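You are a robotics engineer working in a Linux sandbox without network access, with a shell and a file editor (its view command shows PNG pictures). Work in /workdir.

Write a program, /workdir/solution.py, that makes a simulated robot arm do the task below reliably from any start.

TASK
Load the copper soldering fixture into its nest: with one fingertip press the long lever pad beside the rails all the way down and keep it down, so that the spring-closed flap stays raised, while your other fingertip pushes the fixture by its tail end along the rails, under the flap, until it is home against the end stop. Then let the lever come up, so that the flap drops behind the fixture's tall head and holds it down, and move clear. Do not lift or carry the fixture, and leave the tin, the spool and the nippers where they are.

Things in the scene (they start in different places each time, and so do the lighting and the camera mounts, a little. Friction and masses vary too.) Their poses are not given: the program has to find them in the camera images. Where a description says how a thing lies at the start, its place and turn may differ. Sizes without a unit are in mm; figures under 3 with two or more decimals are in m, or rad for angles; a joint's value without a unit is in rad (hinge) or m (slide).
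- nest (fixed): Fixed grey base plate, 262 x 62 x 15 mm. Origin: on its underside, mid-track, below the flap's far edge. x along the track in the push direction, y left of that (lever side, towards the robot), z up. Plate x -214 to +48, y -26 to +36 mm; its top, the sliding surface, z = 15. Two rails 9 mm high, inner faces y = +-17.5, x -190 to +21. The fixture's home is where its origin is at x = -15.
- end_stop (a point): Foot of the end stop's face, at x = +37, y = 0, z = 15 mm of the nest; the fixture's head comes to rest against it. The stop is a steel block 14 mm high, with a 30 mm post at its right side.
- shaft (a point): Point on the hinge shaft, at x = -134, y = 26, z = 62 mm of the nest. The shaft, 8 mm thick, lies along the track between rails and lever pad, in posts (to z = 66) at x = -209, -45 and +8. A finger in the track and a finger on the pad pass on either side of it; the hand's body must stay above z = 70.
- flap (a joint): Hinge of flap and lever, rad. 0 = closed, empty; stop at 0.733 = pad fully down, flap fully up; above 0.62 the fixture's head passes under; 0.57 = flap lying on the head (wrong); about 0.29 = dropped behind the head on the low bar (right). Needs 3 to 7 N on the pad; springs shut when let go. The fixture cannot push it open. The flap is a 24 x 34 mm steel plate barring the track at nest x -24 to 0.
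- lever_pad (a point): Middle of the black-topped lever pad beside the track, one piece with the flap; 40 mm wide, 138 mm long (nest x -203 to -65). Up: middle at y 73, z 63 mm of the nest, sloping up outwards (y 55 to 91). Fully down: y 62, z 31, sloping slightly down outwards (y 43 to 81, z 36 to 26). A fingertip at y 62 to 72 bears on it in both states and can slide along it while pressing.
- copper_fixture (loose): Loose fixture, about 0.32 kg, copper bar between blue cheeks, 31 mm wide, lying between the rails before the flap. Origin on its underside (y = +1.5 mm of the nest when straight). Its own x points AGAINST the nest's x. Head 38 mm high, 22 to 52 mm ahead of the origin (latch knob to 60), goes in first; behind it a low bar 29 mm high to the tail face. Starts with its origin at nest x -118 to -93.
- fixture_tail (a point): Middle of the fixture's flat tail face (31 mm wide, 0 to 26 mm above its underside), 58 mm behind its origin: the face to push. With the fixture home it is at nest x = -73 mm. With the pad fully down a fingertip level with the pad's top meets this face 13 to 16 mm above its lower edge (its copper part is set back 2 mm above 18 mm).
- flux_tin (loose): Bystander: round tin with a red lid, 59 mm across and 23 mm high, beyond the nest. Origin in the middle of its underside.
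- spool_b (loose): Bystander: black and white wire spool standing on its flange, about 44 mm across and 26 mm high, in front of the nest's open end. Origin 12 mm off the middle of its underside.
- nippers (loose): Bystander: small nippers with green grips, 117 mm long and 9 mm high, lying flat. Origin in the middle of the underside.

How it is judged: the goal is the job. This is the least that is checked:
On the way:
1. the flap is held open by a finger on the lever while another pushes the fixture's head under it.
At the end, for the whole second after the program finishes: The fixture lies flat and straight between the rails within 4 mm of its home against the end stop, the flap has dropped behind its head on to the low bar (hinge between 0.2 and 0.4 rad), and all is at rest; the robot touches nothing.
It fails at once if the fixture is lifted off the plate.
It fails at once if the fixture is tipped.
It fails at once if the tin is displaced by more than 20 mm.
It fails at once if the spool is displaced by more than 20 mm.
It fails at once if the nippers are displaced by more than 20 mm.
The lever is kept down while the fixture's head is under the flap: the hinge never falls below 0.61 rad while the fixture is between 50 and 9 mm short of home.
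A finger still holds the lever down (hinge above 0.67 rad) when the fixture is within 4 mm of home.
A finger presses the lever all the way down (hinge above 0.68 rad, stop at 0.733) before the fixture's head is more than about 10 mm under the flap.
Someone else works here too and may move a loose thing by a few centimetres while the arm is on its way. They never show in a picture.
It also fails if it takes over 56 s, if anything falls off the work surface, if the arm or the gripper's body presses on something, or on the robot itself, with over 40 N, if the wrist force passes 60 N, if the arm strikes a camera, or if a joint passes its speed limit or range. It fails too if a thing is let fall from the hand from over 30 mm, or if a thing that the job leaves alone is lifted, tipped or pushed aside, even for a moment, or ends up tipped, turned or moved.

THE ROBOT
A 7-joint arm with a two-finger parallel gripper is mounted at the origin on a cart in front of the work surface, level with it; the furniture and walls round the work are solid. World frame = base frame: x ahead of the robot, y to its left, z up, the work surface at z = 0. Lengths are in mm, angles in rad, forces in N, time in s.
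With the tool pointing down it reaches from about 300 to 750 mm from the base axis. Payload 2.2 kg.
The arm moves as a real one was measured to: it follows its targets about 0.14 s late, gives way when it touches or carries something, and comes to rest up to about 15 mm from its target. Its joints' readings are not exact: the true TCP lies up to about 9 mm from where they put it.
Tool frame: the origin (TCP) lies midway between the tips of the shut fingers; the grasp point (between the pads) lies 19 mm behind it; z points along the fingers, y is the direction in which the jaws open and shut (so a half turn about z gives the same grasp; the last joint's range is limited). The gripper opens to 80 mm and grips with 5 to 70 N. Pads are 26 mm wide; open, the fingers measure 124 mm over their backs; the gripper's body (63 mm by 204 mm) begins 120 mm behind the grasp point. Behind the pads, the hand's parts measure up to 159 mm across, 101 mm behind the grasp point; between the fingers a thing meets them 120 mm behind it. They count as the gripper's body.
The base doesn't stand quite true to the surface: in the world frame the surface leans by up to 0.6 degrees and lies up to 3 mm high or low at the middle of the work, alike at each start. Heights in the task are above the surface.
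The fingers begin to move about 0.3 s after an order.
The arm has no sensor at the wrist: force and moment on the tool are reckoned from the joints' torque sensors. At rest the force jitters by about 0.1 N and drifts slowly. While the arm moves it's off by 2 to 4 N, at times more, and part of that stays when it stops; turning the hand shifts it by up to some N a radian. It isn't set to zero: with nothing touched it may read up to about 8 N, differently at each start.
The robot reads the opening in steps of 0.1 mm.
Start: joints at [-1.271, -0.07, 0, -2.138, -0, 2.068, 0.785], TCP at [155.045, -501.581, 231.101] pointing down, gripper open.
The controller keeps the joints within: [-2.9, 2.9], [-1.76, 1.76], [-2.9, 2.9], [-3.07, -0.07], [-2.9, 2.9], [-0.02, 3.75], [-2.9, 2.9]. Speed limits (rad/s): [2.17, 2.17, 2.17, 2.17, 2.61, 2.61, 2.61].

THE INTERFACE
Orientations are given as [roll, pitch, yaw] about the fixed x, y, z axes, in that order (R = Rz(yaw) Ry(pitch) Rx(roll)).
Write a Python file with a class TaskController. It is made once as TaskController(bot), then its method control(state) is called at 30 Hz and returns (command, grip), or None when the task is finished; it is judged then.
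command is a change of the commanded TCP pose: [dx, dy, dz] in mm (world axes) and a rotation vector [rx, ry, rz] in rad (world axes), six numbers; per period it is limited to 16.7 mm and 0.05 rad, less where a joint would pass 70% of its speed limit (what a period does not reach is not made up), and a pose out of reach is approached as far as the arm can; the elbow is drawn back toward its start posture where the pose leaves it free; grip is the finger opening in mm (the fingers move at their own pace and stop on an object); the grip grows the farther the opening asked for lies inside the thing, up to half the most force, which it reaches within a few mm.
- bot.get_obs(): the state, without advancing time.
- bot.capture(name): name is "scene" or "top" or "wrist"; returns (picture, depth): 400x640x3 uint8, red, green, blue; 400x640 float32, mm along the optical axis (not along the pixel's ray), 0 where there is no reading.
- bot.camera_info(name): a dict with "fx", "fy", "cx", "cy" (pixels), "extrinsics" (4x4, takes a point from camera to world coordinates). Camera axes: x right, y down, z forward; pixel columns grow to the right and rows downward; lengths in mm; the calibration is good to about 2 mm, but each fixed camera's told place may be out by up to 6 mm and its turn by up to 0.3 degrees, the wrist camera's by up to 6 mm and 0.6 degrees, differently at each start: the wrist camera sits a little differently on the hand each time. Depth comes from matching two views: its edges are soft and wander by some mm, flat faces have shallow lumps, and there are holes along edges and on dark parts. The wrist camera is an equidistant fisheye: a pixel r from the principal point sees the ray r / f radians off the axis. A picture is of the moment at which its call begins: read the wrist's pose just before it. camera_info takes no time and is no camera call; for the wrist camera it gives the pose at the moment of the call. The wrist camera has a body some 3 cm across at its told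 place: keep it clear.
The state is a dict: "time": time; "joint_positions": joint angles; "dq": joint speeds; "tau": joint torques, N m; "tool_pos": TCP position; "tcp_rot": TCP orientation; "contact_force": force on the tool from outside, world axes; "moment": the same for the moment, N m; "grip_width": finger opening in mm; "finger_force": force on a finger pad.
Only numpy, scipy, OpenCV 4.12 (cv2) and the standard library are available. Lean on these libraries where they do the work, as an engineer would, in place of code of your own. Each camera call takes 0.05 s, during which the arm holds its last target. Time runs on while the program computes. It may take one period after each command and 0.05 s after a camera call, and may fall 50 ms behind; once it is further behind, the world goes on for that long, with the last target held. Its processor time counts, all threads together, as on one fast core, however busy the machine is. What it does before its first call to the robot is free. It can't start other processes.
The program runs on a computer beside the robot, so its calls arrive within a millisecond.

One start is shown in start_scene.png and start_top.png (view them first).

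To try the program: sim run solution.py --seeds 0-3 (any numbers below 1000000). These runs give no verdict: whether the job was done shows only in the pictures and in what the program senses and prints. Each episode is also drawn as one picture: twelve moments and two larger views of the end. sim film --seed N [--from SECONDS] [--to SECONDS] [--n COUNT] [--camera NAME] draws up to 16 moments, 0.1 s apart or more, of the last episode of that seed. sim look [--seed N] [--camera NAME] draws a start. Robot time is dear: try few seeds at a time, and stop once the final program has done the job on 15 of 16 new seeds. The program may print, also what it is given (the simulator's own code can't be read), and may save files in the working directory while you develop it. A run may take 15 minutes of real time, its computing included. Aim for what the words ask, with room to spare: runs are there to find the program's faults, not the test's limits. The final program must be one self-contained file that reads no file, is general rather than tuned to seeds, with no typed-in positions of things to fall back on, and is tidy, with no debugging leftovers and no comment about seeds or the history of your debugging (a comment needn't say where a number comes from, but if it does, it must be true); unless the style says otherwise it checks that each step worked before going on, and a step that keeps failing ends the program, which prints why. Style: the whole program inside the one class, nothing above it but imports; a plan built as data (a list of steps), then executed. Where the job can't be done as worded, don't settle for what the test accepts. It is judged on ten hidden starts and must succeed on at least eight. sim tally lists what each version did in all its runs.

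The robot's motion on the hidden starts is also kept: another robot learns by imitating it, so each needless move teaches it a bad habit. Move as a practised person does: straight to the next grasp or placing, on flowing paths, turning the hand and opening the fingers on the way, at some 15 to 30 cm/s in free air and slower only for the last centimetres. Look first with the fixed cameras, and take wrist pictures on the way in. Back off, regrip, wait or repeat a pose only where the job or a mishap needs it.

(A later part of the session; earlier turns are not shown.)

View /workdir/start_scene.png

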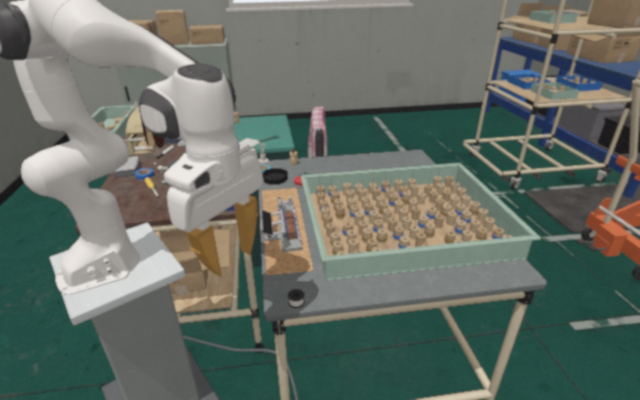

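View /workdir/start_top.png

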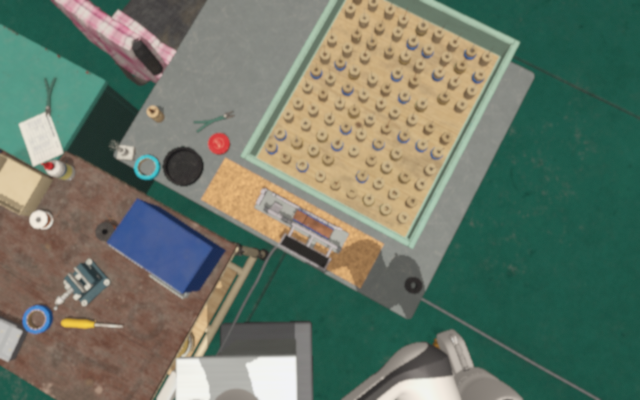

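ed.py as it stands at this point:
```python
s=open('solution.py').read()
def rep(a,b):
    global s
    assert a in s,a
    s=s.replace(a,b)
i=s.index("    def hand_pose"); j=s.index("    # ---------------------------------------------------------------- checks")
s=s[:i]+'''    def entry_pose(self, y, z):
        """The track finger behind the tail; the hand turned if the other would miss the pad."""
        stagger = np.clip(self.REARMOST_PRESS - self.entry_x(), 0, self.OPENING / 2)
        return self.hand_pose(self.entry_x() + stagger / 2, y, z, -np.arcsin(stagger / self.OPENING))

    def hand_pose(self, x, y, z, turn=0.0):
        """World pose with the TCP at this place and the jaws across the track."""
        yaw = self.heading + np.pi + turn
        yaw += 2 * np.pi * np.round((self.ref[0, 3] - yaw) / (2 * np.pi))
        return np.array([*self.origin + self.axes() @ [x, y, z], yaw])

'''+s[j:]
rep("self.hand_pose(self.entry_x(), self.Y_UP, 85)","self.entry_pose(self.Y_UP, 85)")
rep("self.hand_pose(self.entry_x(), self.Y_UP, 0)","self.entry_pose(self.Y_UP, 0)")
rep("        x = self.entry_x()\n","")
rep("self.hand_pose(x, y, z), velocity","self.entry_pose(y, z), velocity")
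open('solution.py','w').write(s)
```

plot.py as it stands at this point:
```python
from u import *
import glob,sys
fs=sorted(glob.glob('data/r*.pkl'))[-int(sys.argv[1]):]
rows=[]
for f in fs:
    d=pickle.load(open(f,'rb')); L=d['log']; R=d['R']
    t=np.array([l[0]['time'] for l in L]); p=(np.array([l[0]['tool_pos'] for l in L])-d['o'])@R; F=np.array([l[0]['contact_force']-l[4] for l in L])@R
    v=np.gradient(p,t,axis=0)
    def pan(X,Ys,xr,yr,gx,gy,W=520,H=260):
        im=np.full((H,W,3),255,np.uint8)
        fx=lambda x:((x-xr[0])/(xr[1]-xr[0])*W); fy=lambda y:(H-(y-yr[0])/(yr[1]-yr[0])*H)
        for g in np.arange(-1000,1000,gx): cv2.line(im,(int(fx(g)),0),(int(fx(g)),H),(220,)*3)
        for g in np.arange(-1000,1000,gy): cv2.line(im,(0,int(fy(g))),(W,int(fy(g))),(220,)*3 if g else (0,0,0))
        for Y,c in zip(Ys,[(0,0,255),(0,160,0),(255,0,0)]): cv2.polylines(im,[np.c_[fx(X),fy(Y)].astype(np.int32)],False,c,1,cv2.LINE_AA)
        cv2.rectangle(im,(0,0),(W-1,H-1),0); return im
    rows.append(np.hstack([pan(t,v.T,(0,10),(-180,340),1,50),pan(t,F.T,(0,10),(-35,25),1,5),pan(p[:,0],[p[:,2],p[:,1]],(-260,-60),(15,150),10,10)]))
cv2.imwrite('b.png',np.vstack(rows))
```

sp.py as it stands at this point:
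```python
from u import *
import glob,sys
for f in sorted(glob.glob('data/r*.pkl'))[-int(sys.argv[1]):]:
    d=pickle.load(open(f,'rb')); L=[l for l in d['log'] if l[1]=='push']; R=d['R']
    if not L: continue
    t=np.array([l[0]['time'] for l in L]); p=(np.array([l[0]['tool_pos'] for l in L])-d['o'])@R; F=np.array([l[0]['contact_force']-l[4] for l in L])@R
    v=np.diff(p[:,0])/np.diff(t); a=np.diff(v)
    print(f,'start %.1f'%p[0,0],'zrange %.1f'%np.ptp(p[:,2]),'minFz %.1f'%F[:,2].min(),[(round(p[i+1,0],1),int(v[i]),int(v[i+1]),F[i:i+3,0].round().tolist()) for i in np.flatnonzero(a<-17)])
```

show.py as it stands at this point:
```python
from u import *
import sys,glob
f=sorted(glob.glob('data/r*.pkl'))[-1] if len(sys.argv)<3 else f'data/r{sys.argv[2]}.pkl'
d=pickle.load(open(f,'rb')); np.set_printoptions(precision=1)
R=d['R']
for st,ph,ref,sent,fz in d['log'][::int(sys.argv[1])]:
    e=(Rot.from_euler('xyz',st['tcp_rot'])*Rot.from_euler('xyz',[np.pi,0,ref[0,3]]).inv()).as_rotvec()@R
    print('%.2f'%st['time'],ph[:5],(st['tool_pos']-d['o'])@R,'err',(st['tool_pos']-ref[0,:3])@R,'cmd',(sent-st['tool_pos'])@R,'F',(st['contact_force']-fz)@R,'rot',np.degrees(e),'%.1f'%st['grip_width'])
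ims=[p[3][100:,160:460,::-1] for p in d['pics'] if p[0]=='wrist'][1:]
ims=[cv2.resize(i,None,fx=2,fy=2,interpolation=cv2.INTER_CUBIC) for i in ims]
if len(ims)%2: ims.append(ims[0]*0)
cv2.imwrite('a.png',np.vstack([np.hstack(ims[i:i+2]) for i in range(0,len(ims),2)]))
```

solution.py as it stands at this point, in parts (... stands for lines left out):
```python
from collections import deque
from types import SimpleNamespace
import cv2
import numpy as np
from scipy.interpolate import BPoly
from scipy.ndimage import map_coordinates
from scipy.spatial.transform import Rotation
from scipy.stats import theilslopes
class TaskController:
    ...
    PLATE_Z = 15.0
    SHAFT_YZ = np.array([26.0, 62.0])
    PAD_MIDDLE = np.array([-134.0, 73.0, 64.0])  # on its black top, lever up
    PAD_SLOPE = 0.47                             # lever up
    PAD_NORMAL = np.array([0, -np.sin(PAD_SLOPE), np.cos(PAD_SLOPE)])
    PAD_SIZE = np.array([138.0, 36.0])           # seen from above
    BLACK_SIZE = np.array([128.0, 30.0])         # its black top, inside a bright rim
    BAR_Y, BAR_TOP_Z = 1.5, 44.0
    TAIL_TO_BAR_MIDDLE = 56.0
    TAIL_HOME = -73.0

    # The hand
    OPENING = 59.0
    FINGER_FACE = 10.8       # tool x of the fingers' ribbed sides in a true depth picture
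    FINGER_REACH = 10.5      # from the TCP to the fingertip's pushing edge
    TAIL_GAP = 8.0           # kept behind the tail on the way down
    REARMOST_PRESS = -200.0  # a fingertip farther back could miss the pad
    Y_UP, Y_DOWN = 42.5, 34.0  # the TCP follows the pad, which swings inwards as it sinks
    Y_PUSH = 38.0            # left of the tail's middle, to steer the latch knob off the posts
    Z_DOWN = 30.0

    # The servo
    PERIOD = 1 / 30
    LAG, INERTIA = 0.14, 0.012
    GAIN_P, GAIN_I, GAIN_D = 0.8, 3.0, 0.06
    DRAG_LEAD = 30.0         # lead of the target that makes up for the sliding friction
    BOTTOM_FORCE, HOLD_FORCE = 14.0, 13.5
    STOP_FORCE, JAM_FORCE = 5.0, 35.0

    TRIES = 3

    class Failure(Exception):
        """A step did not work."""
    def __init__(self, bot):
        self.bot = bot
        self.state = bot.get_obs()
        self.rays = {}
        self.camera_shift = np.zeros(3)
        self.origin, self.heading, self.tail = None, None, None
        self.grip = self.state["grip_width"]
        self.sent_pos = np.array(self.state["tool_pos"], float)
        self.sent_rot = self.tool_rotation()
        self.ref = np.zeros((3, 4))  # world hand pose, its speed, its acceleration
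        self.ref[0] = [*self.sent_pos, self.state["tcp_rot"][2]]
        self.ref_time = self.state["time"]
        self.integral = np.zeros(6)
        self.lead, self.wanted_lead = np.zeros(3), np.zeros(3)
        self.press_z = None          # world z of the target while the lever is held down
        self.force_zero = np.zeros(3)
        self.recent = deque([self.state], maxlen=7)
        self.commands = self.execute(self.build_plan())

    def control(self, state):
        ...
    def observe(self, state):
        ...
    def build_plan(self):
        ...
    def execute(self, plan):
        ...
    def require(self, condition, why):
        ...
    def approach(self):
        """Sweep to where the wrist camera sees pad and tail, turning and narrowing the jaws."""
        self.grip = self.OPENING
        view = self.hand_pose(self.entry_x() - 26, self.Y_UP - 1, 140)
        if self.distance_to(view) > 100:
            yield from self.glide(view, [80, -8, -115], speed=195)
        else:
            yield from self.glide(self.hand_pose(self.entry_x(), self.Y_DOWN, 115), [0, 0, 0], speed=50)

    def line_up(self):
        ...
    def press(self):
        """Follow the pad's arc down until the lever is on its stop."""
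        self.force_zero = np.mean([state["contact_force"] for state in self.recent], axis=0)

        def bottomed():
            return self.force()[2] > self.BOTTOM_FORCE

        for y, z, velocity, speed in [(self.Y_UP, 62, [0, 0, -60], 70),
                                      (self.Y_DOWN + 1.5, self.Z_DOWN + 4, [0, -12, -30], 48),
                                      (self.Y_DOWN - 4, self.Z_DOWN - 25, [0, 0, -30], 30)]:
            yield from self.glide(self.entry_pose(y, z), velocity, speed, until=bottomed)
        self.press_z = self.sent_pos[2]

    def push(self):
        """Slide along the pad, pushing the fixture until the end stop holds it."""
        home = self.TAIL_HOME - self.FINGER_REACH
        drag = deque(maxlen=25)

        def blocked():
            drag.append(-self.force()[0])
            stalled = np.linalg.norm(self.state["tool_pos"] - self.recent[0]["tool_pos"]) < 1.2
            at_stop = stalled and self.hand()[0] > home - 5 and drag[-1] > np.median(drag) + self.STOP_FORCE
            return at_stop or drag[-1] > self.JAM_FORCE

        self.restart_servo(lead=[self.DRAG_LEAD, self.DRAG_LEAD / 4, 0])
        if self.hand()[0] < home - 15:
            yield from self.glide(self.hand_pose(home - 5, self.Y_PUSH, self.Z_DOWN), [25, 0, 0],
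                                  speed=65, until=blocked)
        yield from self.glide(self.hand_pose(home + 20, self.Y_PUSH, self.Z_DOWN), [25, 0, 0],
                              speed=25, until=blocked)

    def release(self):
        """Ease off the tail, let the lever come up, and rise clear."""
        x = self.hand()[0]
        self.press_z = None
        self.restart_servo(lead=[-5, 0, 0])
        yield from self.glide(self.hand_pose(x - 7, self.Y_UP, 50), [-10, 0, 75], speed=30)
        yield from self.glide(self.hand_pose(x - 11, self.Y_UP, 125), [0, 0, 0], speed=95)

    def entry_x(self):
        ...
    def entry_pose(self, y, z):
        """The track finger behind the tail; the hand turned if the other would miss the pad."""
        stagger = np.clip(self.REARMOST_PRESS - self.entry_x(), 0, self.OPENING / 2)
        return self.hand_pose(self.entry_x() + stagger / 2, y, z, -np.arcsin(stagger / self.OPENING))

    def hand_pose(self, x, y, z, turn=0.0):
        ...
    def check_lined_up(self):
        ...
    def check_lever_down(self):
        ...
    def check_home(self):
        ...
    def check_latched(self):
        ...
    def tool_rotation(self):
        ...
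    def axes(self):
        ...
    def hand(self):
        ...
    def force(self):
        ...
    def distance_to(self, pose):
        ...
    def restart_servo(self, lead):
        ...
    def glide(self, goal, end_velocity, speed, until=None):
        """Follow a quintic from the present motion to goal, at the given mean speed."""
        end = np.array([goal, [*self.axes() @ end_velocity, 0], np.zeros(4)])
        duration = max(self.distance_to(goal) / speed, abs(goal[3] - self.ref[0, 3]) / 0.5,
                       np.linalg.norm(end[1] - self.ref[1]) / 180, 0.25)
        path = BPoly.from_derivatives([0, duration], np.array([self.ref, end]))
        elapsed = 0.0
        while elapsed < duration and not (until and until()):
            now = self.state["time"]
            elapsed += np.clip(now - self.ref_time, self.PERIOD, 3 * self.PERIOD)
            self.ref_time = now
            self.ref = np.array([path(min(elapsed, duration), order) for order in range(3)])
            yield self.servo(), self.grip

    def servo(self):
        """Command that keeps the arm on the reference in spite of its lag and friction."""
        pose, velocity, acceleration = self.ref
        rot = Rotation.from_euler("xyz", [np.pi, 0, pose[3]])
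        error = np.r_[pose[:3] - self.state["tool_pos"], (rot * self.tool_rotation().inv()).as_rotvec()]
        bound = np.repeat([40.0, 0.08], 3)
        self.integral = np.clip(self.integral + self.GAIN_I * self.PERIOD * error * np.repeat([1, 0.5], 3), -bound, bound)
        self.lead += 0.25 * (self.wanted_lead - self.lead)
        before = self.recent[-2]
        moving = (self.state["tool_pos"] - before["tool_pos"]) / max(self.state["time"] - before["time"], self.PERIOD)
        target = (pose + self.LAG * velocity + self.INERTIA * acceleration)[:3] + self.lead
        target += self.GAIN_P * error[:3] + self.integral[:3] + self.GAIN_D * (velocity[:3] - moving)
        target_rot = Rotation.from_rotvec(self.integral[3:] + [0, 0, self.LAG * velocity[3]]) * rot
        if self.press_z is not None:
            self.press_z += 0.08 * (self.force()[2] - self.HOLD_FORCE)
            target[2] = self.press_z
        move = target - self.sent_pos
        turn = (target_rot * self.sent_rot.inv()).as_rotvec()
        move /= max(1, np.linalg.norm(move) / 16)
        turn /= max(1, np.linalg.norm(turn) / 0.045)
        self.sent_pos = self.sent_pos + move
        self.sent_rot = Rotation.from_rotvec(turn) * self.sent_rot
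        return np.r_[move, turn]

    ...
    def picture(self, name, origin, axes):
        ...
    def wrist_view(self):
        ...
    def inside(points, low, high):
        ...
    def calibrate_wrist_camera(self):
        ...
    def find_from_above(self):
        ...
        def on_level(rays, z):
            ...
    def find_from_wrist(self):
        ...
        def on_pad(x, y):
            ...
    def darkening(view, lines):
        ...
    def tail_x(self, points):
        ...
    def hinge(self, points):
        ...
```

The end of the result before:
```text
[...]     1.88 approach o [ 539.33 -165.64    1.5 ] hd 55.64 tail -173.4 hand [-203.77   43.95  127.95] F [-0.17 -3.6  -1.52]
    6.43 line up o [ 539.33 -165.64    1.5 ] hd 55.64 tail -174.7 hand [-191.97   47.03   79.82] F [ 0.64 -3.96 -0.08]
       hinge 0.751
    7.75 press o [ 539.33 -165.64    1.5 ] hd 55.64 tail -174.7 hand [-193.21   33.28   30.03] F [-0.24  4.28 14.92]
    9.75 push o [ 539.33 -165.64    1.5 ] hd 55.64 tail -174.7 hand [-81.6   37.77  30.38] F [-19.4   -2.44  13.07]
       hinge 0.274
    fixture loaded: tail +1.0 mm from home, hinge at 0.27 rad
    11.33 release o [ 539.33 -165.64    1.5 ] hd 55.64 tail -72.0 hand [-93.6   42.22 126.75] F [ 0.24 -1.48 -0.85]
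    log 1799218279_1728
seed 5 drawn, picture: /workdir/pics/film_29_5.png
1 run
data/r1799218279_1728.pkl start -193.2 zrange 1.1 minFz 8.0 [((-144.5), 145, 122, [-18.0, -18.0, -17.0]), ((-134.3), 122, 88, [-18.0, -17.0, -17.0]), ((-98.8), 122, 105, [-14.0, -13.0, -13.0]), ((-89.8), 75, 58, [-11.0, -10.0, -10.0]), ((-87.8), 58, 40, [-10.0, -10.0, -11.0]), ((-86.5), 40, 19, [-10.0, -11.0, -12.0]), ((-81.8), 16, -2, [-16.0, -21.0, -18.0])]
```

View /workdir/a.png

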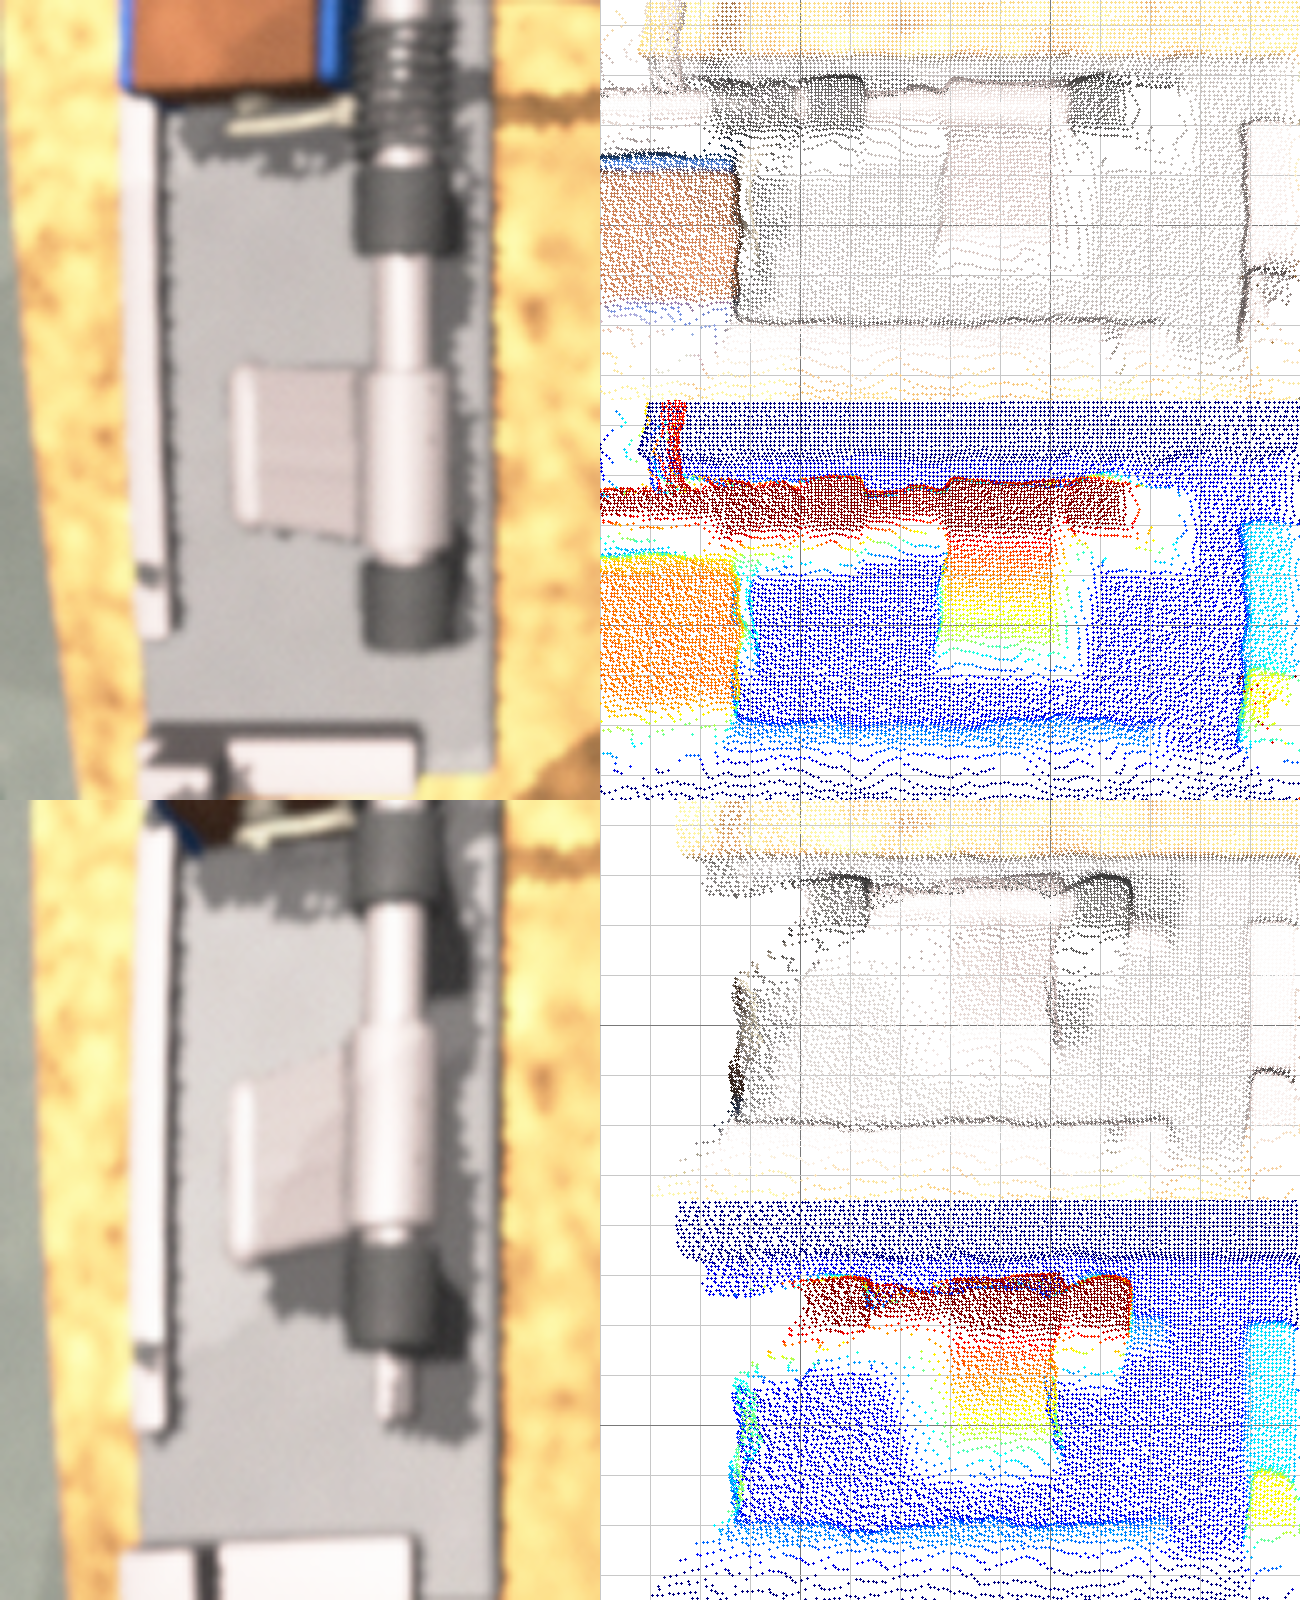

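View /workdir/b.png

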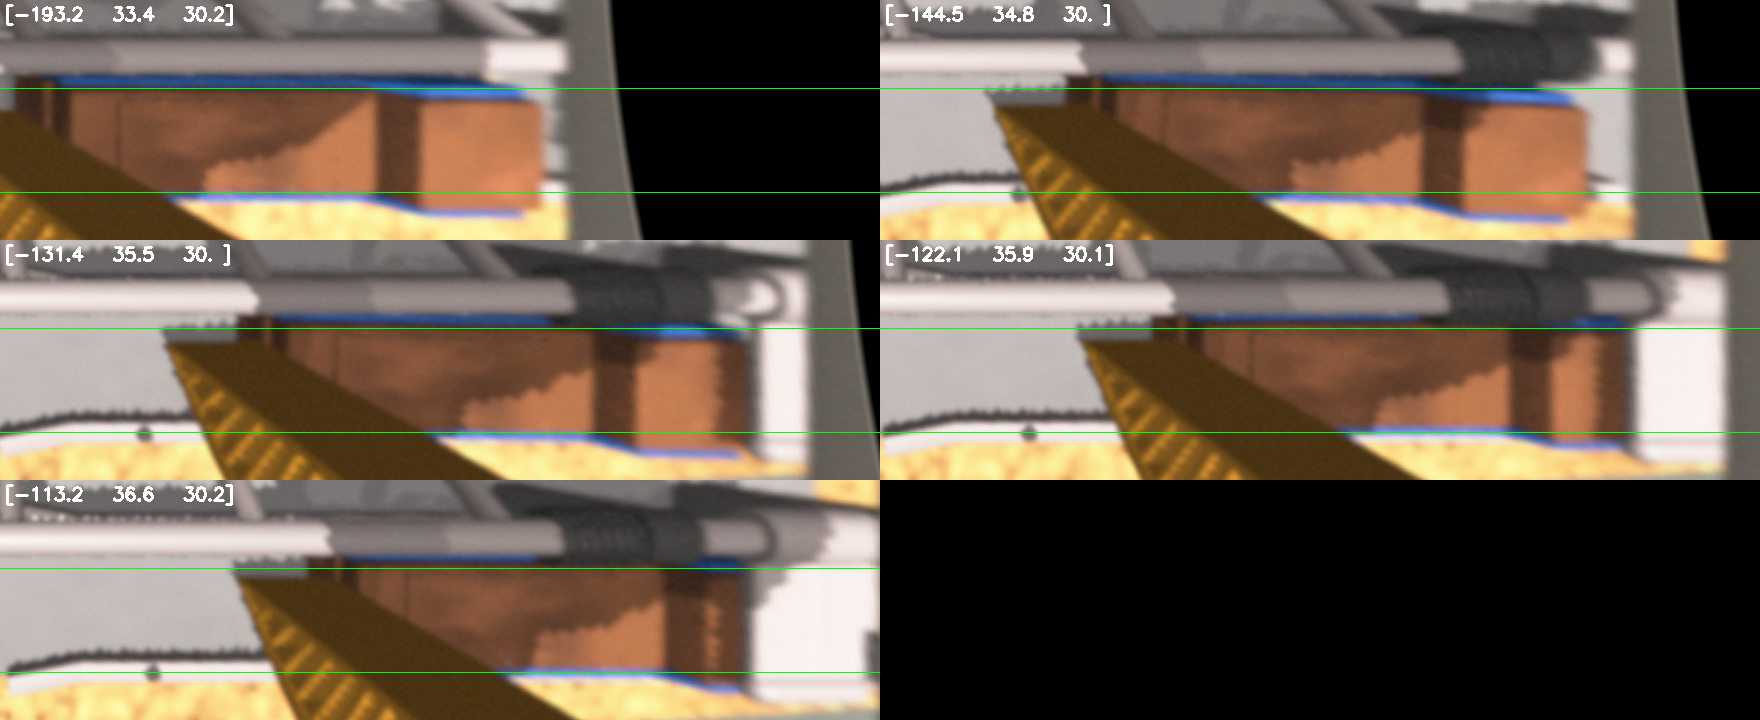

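```bash
cd /workdir; cat > ed.py <<'E'
s=open('solution.py').read()
def rep(a,b):
    global s
    assert a in s,a
    s=s.replace(a,b)
i=s.index("    # The hand\n"); j=s.index("    # The servo")
s=s[:i]+'''    # The hand. The pad swings inwards as it sinks, and the jaws narrow to follow it. That also
    # brings the other fingertip left of the tail's middle, which steers the latch knob off the posts.
    OPENING_UP, OPENING_DOWN = 63.0, 52.0
    JAW_SPEED = 16.0
    Y_UP, Y_DOWN = 41.0, 37.5
    Z_DOWN = 30.0
    FINGER_FACE = 10.8       # tool x of the fingers' ribbed sides in a true depth picture
    FINGER_REACH = 10.0      # from the TCP to the fingertip's pushing edge
    TAIL_GAP = 8.5           # kept behind the tail on the way down
    REARMOST_PRESS = -200.0  # a fingertip farther back could miss the pad

'''+s[j:]
rep('self.grip = self.state["grip_width"]','self.grip = self.wanted_grip = self.state["grip_width"]')
rep("self.grip = self.OPENING\n","self.wanted_grip = self.OPENING_UP\n")
rep("self.OPENING / 2","self.OPENING_UP / 2"); rep("stagger / self.OPENING)","stagger / self.OPENING_UP)")
rep('''        self.force_zero = np.mean(''','''        self.wanted_grip = self.OPENING_DOWN
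        self.force_zero = np.mean(''')
rep("(self.Y_DOWN + 1.5, self.Z_DOWN + 4, [0, -12, -30], 48)","(self.Y_DOWN + 1, self.Z_DOWN + 4, [0, -5, -30], 46)")
rep("self.Y_DOWN - 4, self.Z_DOWN - 25","self.Y_DOWN - 2, self.Z_DOWN - 25")
s=s.replace("self.Y_PUSH","self.Y_DOWN")
rep("lead=[self.DRAG_LEAD, self.DRAG_LEAD / 4, 0]","lead=[self.DRAG_LEAD, 0, 0]")
rep('''        self.press_z = None
        self.restart_servo''','''        self.press_z = None
        self.wanted_grip = self.OPENING_UP
        self.restart_servo''')
rep('''            yield self.servo(), self.grip''','''            self.grip += np.clip(self.wanted_grip - self.grip, *self.JAW_SPEED * self.PERIOD * np.array([-1, 1]))
            yield self.servo(), self.grip''')
rep('''            self.press_z += 0.08 * (self.force()[2] - self.HOLD_FORCE)
            target[2] = self.press_z
''','''            excess = self.force()[2] - self.HOLD_FORCE
            self.press_z += 0.04 * excess
            target[2] = self.press_z + 0.6 * excess
''')
rep("14.0, 13.5","14.0, 14.0")
rep("self.entry_x(), self.Y_DOWN, 115)","self.entry_x(), self.Y_DOWN - 3, 115)")
open('solution.py','w').write(s)
E
python3 ed.py; bash mkdev.sh; sim run dev.py --seeds 1,3,5,6 | grep -v -e find -e ^log; python3 plot.py 4; python3 sp.py 4 | sed 's/np.float64//g'; python3 show.py 3 | tail -n +26
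```

View /workdir/b.png

```text
seed 1: ran (8.53 s)
  peaks (forces smoothed over 0.04 s; joint_speed as a share of its limit): {'wrist_N': 26.11, 'joint_speed': 0.56}
  printed:
    [1.16 4.95 0.  ]
    1.98 approach o [ 562.17 -113.49    3.34] hd 60.17 tail -161.6 hand [-188.99   50.32  127.81] F [-4.61  1.74 -0.38]
    2.50 line up o [ 562.17 -113.49    3.34] hd 60.17 tail -161.8 hand [-179.06   42.26   76.6 ] F [-4.09  3.31 -0.95]
       hinge 0.738
    3.85 press o [ 562.17 -113.49    3.34] hd 60.17 tail -161.8 hand [-178.98   34.54   29.7 ] F [ 3.72  2.47 14.62]
    5.62 push o [ 562.17 -113.49    3.34] hd 60.17 tail -161.8 hand [-82.78  35.89  29.74] F [-23.1   -0.94  15.47]
       hinge 0.276
    fixture loaded: tail -1.1 mm from home, hinge at 0.28 rad
    7.23 release o [ 562.17 -113.49    3.34] hd 60.17 tail -74.1 hand [-94.23  42.41 126.36] F [-1.8  -1.38 -0.12]
    log 1799218370_1796
seed 3: ran (8.5 s)
  peaks (forces smoothed over 0.04 s; joint_speed as a share of its limit): {'wrist_N': 26.43, 'joint_speed': 0.59}
  printed:
    [-1.81  0.8   0.  ]
    1.85 approach o [ 531.35 -159.27    6.12] hd 57.31 tail -157.3 hand [-191.49   39.55  122.98] F [-0.48 -2.96 -0.22]
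    2.37 line up o [ 531.35 -159.27    6.12] hd 57.31 tail -156.4 hand [-174.86   40.93   78.76] F [-1.33 -1.72  0.42]
       hinge 0.747
    3.75 press o [ 531.35 -159.27    6.12] hd 57.31 tail -156.4 hand [-173.65   34.71   27.02] F [ 1.39  2.59 14.46]
    5.52 push o [ 531.35 -159.27    6.12] hd 57.31 tail -156.4 hand [-81.98  36.41  26.72] F [-21.23  -0.05  14.26]
       hinge 0.283
    fixture loaded: tail +0.4 mm from home, hinge at 0.28 rad
    7.20 release o [ 531.35 -159.27    6.12] hd 57.31 tail -72.6 hand [-93.32  41.83 126.59] F [-1.61 -1.42 -0.01]
    log 1799218370_1801
seed 5: ran (8.53 s)
  peaks (forces smoothed over 0.04 s; joint_speed as a share of its limit): {'wrist_N': 28.04, 'joint_speed': 0.58}
  printed:
    [-6.03 -0.79  0.  ]
    1.88 approach o [ 539.32 -165.26    1.43] hd 55.75 tail -173.9 hand [-203.92   42.56  127.99] F [-0.18 -3.64 -1.55]
    2.43 line up o [ 539.32 -165.26    1.43] hd 55.75 tail -173.6 hand [-191.21   40.69   77.36] F [ 0.17 -3.36  0.74]
       hinge 0.748
    3.78 press o [ 539.32 -165.26    1.43] hd 55.75 tail -173.6 hand [-190.68   35.47   30.64] F [ 1.63  1.98 15.92]
    5.68 push o [ 539.32 -165.26    1.43] hd 55.75 tail -173.6 hand [-82.07  37.03  30.89] F [-23.83  -0.43  14.7 ]
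       hinge 0.278
    fixture loaded: tail +0.8 mm from home, hinge at 0.28 rad
    7.23 release o [ 539.32 -165.26    1.43] hd 55.75 tail -72.2 hand [-93.5   42.34 126.39] F [-1.76 -0.52 -1.73]
    log 1799218371_1797
seed 6: ran (9.03 s)
  peaks (forces smoothed over 0.04 s; joint_speed as a share of its limit): {'wrist_N': 25.94, 'joint_speed': 0.51}
  printed:
    [-0.75 -0.42  0.  ]
    2.42 approach o [604.68 -36.34   6.85] hd 58.61 tail -159.1 hand [-191.56   43.06  121.77] F [ 0.09 -2.07 -0.14]
    2.93 line up o [604.68 -36.34   6.85] hd 58.61 tail -157.9 hand [-176.28   38.37   77.3 ] F [ 0.61 -3.3   0.93]
       hinge 0.733
    4.28 press o [604.68 -36.34   6.85] hd 58.61 tail -157.9 hand [-174.6    33.38   26.99] F [ 2.18  0.82 15.78]
    6.05 push o [604.68 -36.34   6.85] hd 58.61 tail -157.9 hand [-82.74  35.85  26.79] F [-20.66   1.43  13.72]
       hinge 0.273
    fixture loaded: tail -1.1 mm from home, hinge at 0.27 rad
    7.73 release o [604.68 -36.34   6.85] hd 58.61 tail -74.1 hand [-94.87  43.67 125.95] F [ 0.71 -0.74 -0.06]
    log 1799218372_1800
seed 1 drawn, picture: /workdir/pics/film_33_1.png
seed 3 drawn, picture: /workdir/pics/film_33_3.png
seed 5 drawn, picture: /workdir/pics/film_33_5.png
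seed 6 drawn, picture: /workdir/pics/film_33_6.png
4 run
data/r1799218370_1796.pkl start -179.0 zrange 0.3 minFz 13.6 []
data/r1799218370_1801.pkl start -173.6 zrange 0.4 minFz 12.2 [((-82.4), 20, -5, [-15.0, -19.0, -16.0])]
data/r1799218371_1797.pkl start -190.7 zrange 0.4 minFz 14.2 [((-82.4), 21, 0, [-20.0, -23.0, -21.0])]
data/r1799218372_1800.pkl start -174.6 zrange 0.9 minFz 8.5 []
2.65 line  [-178.3   40.6  101. ] err [ 1.7 -0.3  1.5] cmd [  1.3  -5.7 -17.5] F [ 1.3 -3.1  0.9] rot [ 0.  -0.4 -0.5] 63.0
2.75 line  [-174.5   40.3   91.6] err [ 3.3 -0.7  0.8] cmd [ -4.6  -4.9 -15.7] F [-0.4 -2.7  0. ] rot [ 0.1 -0.5 -0.4] 63.0
2.85 line  [-175.2   39.2   83.4] err [ 2.4 -1.8 -1.6] cmd [ -0.5  -2.2 -12.4] F [ 0.5 -3.7  0.2] rot [ 0.2 -0.5 -0.3] 63.0
3.00 press [-176.    38.4   73.4] err [ 1.  -2.6 -0.1] cmd [  1.6  -0.6 -13.4] F [ 0.1 -0.9  0.6] rot [ 0.4 -0.5 -0.3] 63.0
3.10 press [-174.7   38.1   67.8] err [ 1.8 -2.9  0.9] cmd [ -2.2   0.7 -13.9] F [-0.5  0.1  0.8] rot [ 0.3 -0.4 -0.3] 63.0
3.20 press [-174.2   38.9   61.3] err [ 2.2 -2.1 -0.7] cmd [ -2.8  -0.5 -10.9] F [ 1.3 -0.4  0.2] rot [ 0.2 -0.4 -0.2] 63.0
3.30 press [-174.3   39.3   56. ] err [ 2.1 -1.7 -0. ] cmd [ -3.1  -0.9 -12.5] F [-1.  -1.2  1.5] rot [ 0.2 -0.4 -0.2] 62.3
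3.40 press [-174.5   39.2   52.3] err [ 1.8 -1.5  1.9] cmd [ -3.1  -1.  -15.5] F [0.5 0.8 1.9] rot [ 0.2 -0.3 -0.2] 60.8
3.50 press [-174.6   39.2   47.9] err [ 1.8 -1.1  2.5] cmd [ -3.7  -1.6 -15.1] F [ 1.5 -0.   3.5] rot [ 0.1 -0.2 -0.2] 59.3
3.60 press [-174.6   38.7   43.2] err [ 1.8 -1.   2.1] cmd [ -4.3  -1.2 -13.8] F [0.7 0.5 3.2] rot [-0.  -0.2 -0.1] 57.7
3.70 press [-174.6   38.    39.1] err [ 1.8 -1.1  1.7] cmd [ -4.8  -0.5 -13. ] F [1.2 1.7 2.6] rot [-0.1 -0.2 -0.1] 56.1
3.80 press [-174.6   37.4   35.9] err [ 1.8 -1.2  1.6] cmd [ -5.3   0.1 -13.8] F [0.8 0.7 3.4] rot [-0.2 -0.2 -0.1] 54.4
3.90 press [-174.6   36.7   33.3] err [ 1.8 -1.4  1.3] cmd [ -5.9   0.9 -13.9] F [2.3 0.6 3.4] rot [-0.2 -0.2 -0.1] 52.8
4.00 press [-174.6   35.9   31.2] err [ 1.8 -1.8  2.2] cmd [ -6.3   2.4 -16.4] F [2.3 0.9 4. ] rot [-0.4 -0.2 -0.1] 52.1
4.10 press [-174.6   34.6   29.1] err [ 1.8 -2.6  3.1] cmd [ -6.9   4.8 -18.7] F [ 2.8 -1.1  6.4] rot [-0.6 -0.2 -0.1] 52.0
4.20 press [-174.7   33.4   27.1] err [ 1.7 -3.4  4.1] cmd [ -7.3   6.7 -22. ] F [ 2.7  0.2 14.4] rot [-0.8 -0.2 -0.1] 52.0
4.35 push [-174.2   33.3   27. ] err [-0.5 -0.1 -0. ] cmd [ 20.2   3.6 -19.9] F [-2.2  1.7 16.8] rot [-0.9 -0.1 -0.1] 52.0
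4.45 push [-172.8   33.4   27.4] err [-1.8 -0.2  0.3] cmd [ 36.7   2.  -21.8] F [-10.3  -0.1  11.3] rot [-0.9  0.6  0.1] 52.0
4.55 push [-167.7   34.4   27.2] err [-1.8  0.5 -0.2] cmd [ 43.4  -0.3 -23.3] F [-12.    2.3  14.4] rot [-0.8  1.2  0.1] 52.0
4.65 push [-161.2   35.2   27. ] err [-2.8  1.  -0.6] cmd [ 50.6  -1.1 -22.5] F [-14.1   2.5  12.7] rot [-0.5  1.6 -0. ] 52.0
4.75 push [-150.8   35.5   26.8] err [-1.8  0.7 -1.2] cmd [ 50.1  -0.6 -23.6] F [-15.1   3.7  14.3] rot [-0.3  1.7 -0.1] 52.0
4.85 push [-140.2   35.8   26.6] err [-1.8  0.5 -1.8] cmd [ 52.7  -0.5 -21.4] F [-13.    2.5  14. ] rot [-0.1  1.7  0. ] 52.0
4.95 push [-129.8   35.7   26.7] err [-2.5 -0.2 -2.1] cmd [ 53.1   0.8 -22.8] F [-14.    2.7  14.2] rot [-0.1  1.7  0.2] 52.0
5.05 push [-119.5   35.7   26.8] err [-2.9 -0.8 -2.5] cmd [ 52.6   1.9 -22. ] F [-14.4   1.9  13.1] rot [-0.2  1.7  0.3] 52.0
5.15 push [-110.3   35.6   26.8] err [-3.  -1.3 -2.8] cmd [ 50.5   2.9 -22.5] F [-14.6   1.6  13.2] rot [-0.3  1.7  0.4] 52.0
5.25 push [-102.6   35.5   26.8] err [-3.  -1.7 -3. ] cmd [ 48.2   3.8 -22. ] F [-14.7   1.4  15. ] rot [-0.3  1.6  0.5] 52.0
5.35 push [-96.7  35.6  26.8] err [-2.7 -1.8 -3.1] cmd [ 46.    4.3 -21.3] F [-15.1   3.3  15.2] rot [-0.3  1.4  0.5] 52.1
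5.45 push [-92.8  35.6  26.8] err [-2.6 -1.9 -3.2] cmd [ 45.2   4.9 -21.7] F [-14.9   1.3  14.9] rot [-0.3  1.2  0.4] 52.1
5.55 push [-90.1  35.6  26.8] err [-2.1 -1.9 -3.2] cmd [ 45.9   5.4 -21.4] F [-16.9   0.3  14.3] rot [-0.2  1.   0.3] 52.1
5.65 push [-87.2  35.8  26.8] err [-1.7 -1.7 -3.2] cmd [ 45.3   5.5 -22.1] F [-15.   -1.8  13. ] rot [-0.2  0.8  0.1] 52.0
5.75 push [-84.2  35.8  26.7] err [-1.2 -1.7 -3.3] cmd [ 45.4   6.1 -21.5] F [-15.1   2.   14.9] rot [-0.2  0.6  0.1] 52.1
5.85 push [-83.2  35.8  26.7] err [-2.7 -1.7 -3.3] cmd [ 50.2   6.7 -21.8] F [-17.6   1.3  13.8] rot [-0.1  0.6  0. ] 52.1
5.95 push [-83.   35.8  26.8] err [-5.  -1.7 -3.2] cmd [ 55.4   7.1 -22. ] F [-19.3   0.9  13.7] rot [-0.1  0.7 -0.1] 52.0
6.05 relea [-82.7  35.9  26.8] err [ 0. -0.  0.] cmd [ 44.    5.9 -17. ] F [-20.7   1.5  14. ] rot [-0.   0.8 -0.3] 52.0
6.15 relea [-83.2  35.8  26.8] err [-0.3 -0.2  0. ] cmd [15.4  3.9 -6.8] F [-11.5   1.8  13.1] rot [ 0.1  0.8 -0.7] 52.0
6.25 relea [-83.8  35.8  26.8] err [-0.4 -0.8 -0.1] cmd [ 3.3  4.7 -1.5] F [-4.4  3.1 10.3] rot [ 0.5 -0.  -0.9] 52.0
6.35 relea [-84.3  35.9  26.9] err [-0.2 -1.7 -0.7] cmd [-2.7  6.3  3.3] F [-1.5  1.9  5.6] rot [ 0.9 -0.8 -0.9] 52.0
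6.45 relea [-84.6  36.   27.5] err [ 0.6 -2.7 -1.6] cmd [-6.8  8.4  8.7] F [-1.5  1.1  2.6] rot [ 1.  -1.3 -0.8] 53.1
6.55 relea [-84.8  36.5  29.6] err [ 1.6 -3.3 -2.6] cmd [-9.8  9.4 13.8] F [0.2 2.4 1.6] rot [ 0.9 -1.5 -0.7] 54.7
6.65 relea [-85.4  37.6  33.5] err [ 2.3 -3.  -3.4] cmd [-11.5   8.6  18.6] F [1.4 2.4 0.3] rot [ 0.7 -1.6 -0.6] 56.3
6.75 relea [-86.6  38.7  39.6] err [ 2.2 -2.2 -3.7] cmd [-11.4   7.3  20.9] F [1.  1.8 0.6] rot [ 0.5 -1.5 -0.5] 57.9
6.85 relea [-88.6  38.9  47.8] err [ 1.1 -2.1 -2.2] cmd [-9.6  8.6 17.8] F [ 0.8  0.6 -0.8] rot [ 0.3 -1.4 -0.5] 59.5
6.95 relea [-91.2  38.6  55.7] err [-0.4 -2.4 -2.4] cmd [-6.5  9.5 26.9] F [ 0.7  0.  -0.6] rot [ 0.2 -1.4 -0.6] 61.1
7.05 relea [-93.1  39.9  64.1] err [-1.4 -1.1 -4.9] cmd [-4.6  6.6 37.8] F [-1.4  2.  -1.2] rot [ 0.3 -1.2 -0.6] 62.6
7.15 relea [-94.5  42.   76.9] err [-2.1  1.  -5.8] cmd [-2.7  2.8 40.1] F [-1.1  0.  -1.3] rot [ 0.4 -1.  -0.5] 62.9
7.25 relea [-95.3  42.3  94. ] err [-2.3  1.3 -3.5] cmd [-1.8  3.1 31.6] F [1.3 0.3 0.2] rot [ 0.4 -0.8 -0.5] 63.0
7.35 relea [-95.4  41.9 110.3] err [-2.   0.9 -0.4] cmd [-1.6  3.5 19.5] F [-1.8 -0.2  0.2] rot [ 0.1 -0.8 -0.5] 63.0
7.45 relea [-95.2  42.3 121.2] err [-1.6  1.3  1.2] cmd [-1.7  2.   9.4] F [-0.2  0.5 -0.6] rot [-0.2 -0.8 -0.4] 63.0
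7.55 relea [-94.9  42.8 125.7] err [-1.2  1.8  1.4] cmd [-1.9  0.5  4.1] F [ 0.  -0.9  0.5] rot [-0.3 -0.8 -0.3] 63.0
7.65 relea [-94.8  43.2 125.9] err [-1.   2.2  0.9] cmd [-1.7 -0.9  6.9] F [ 0.2 -1.2  0.4] rot [-0.2 -0.7 -0.3] 63.0
```

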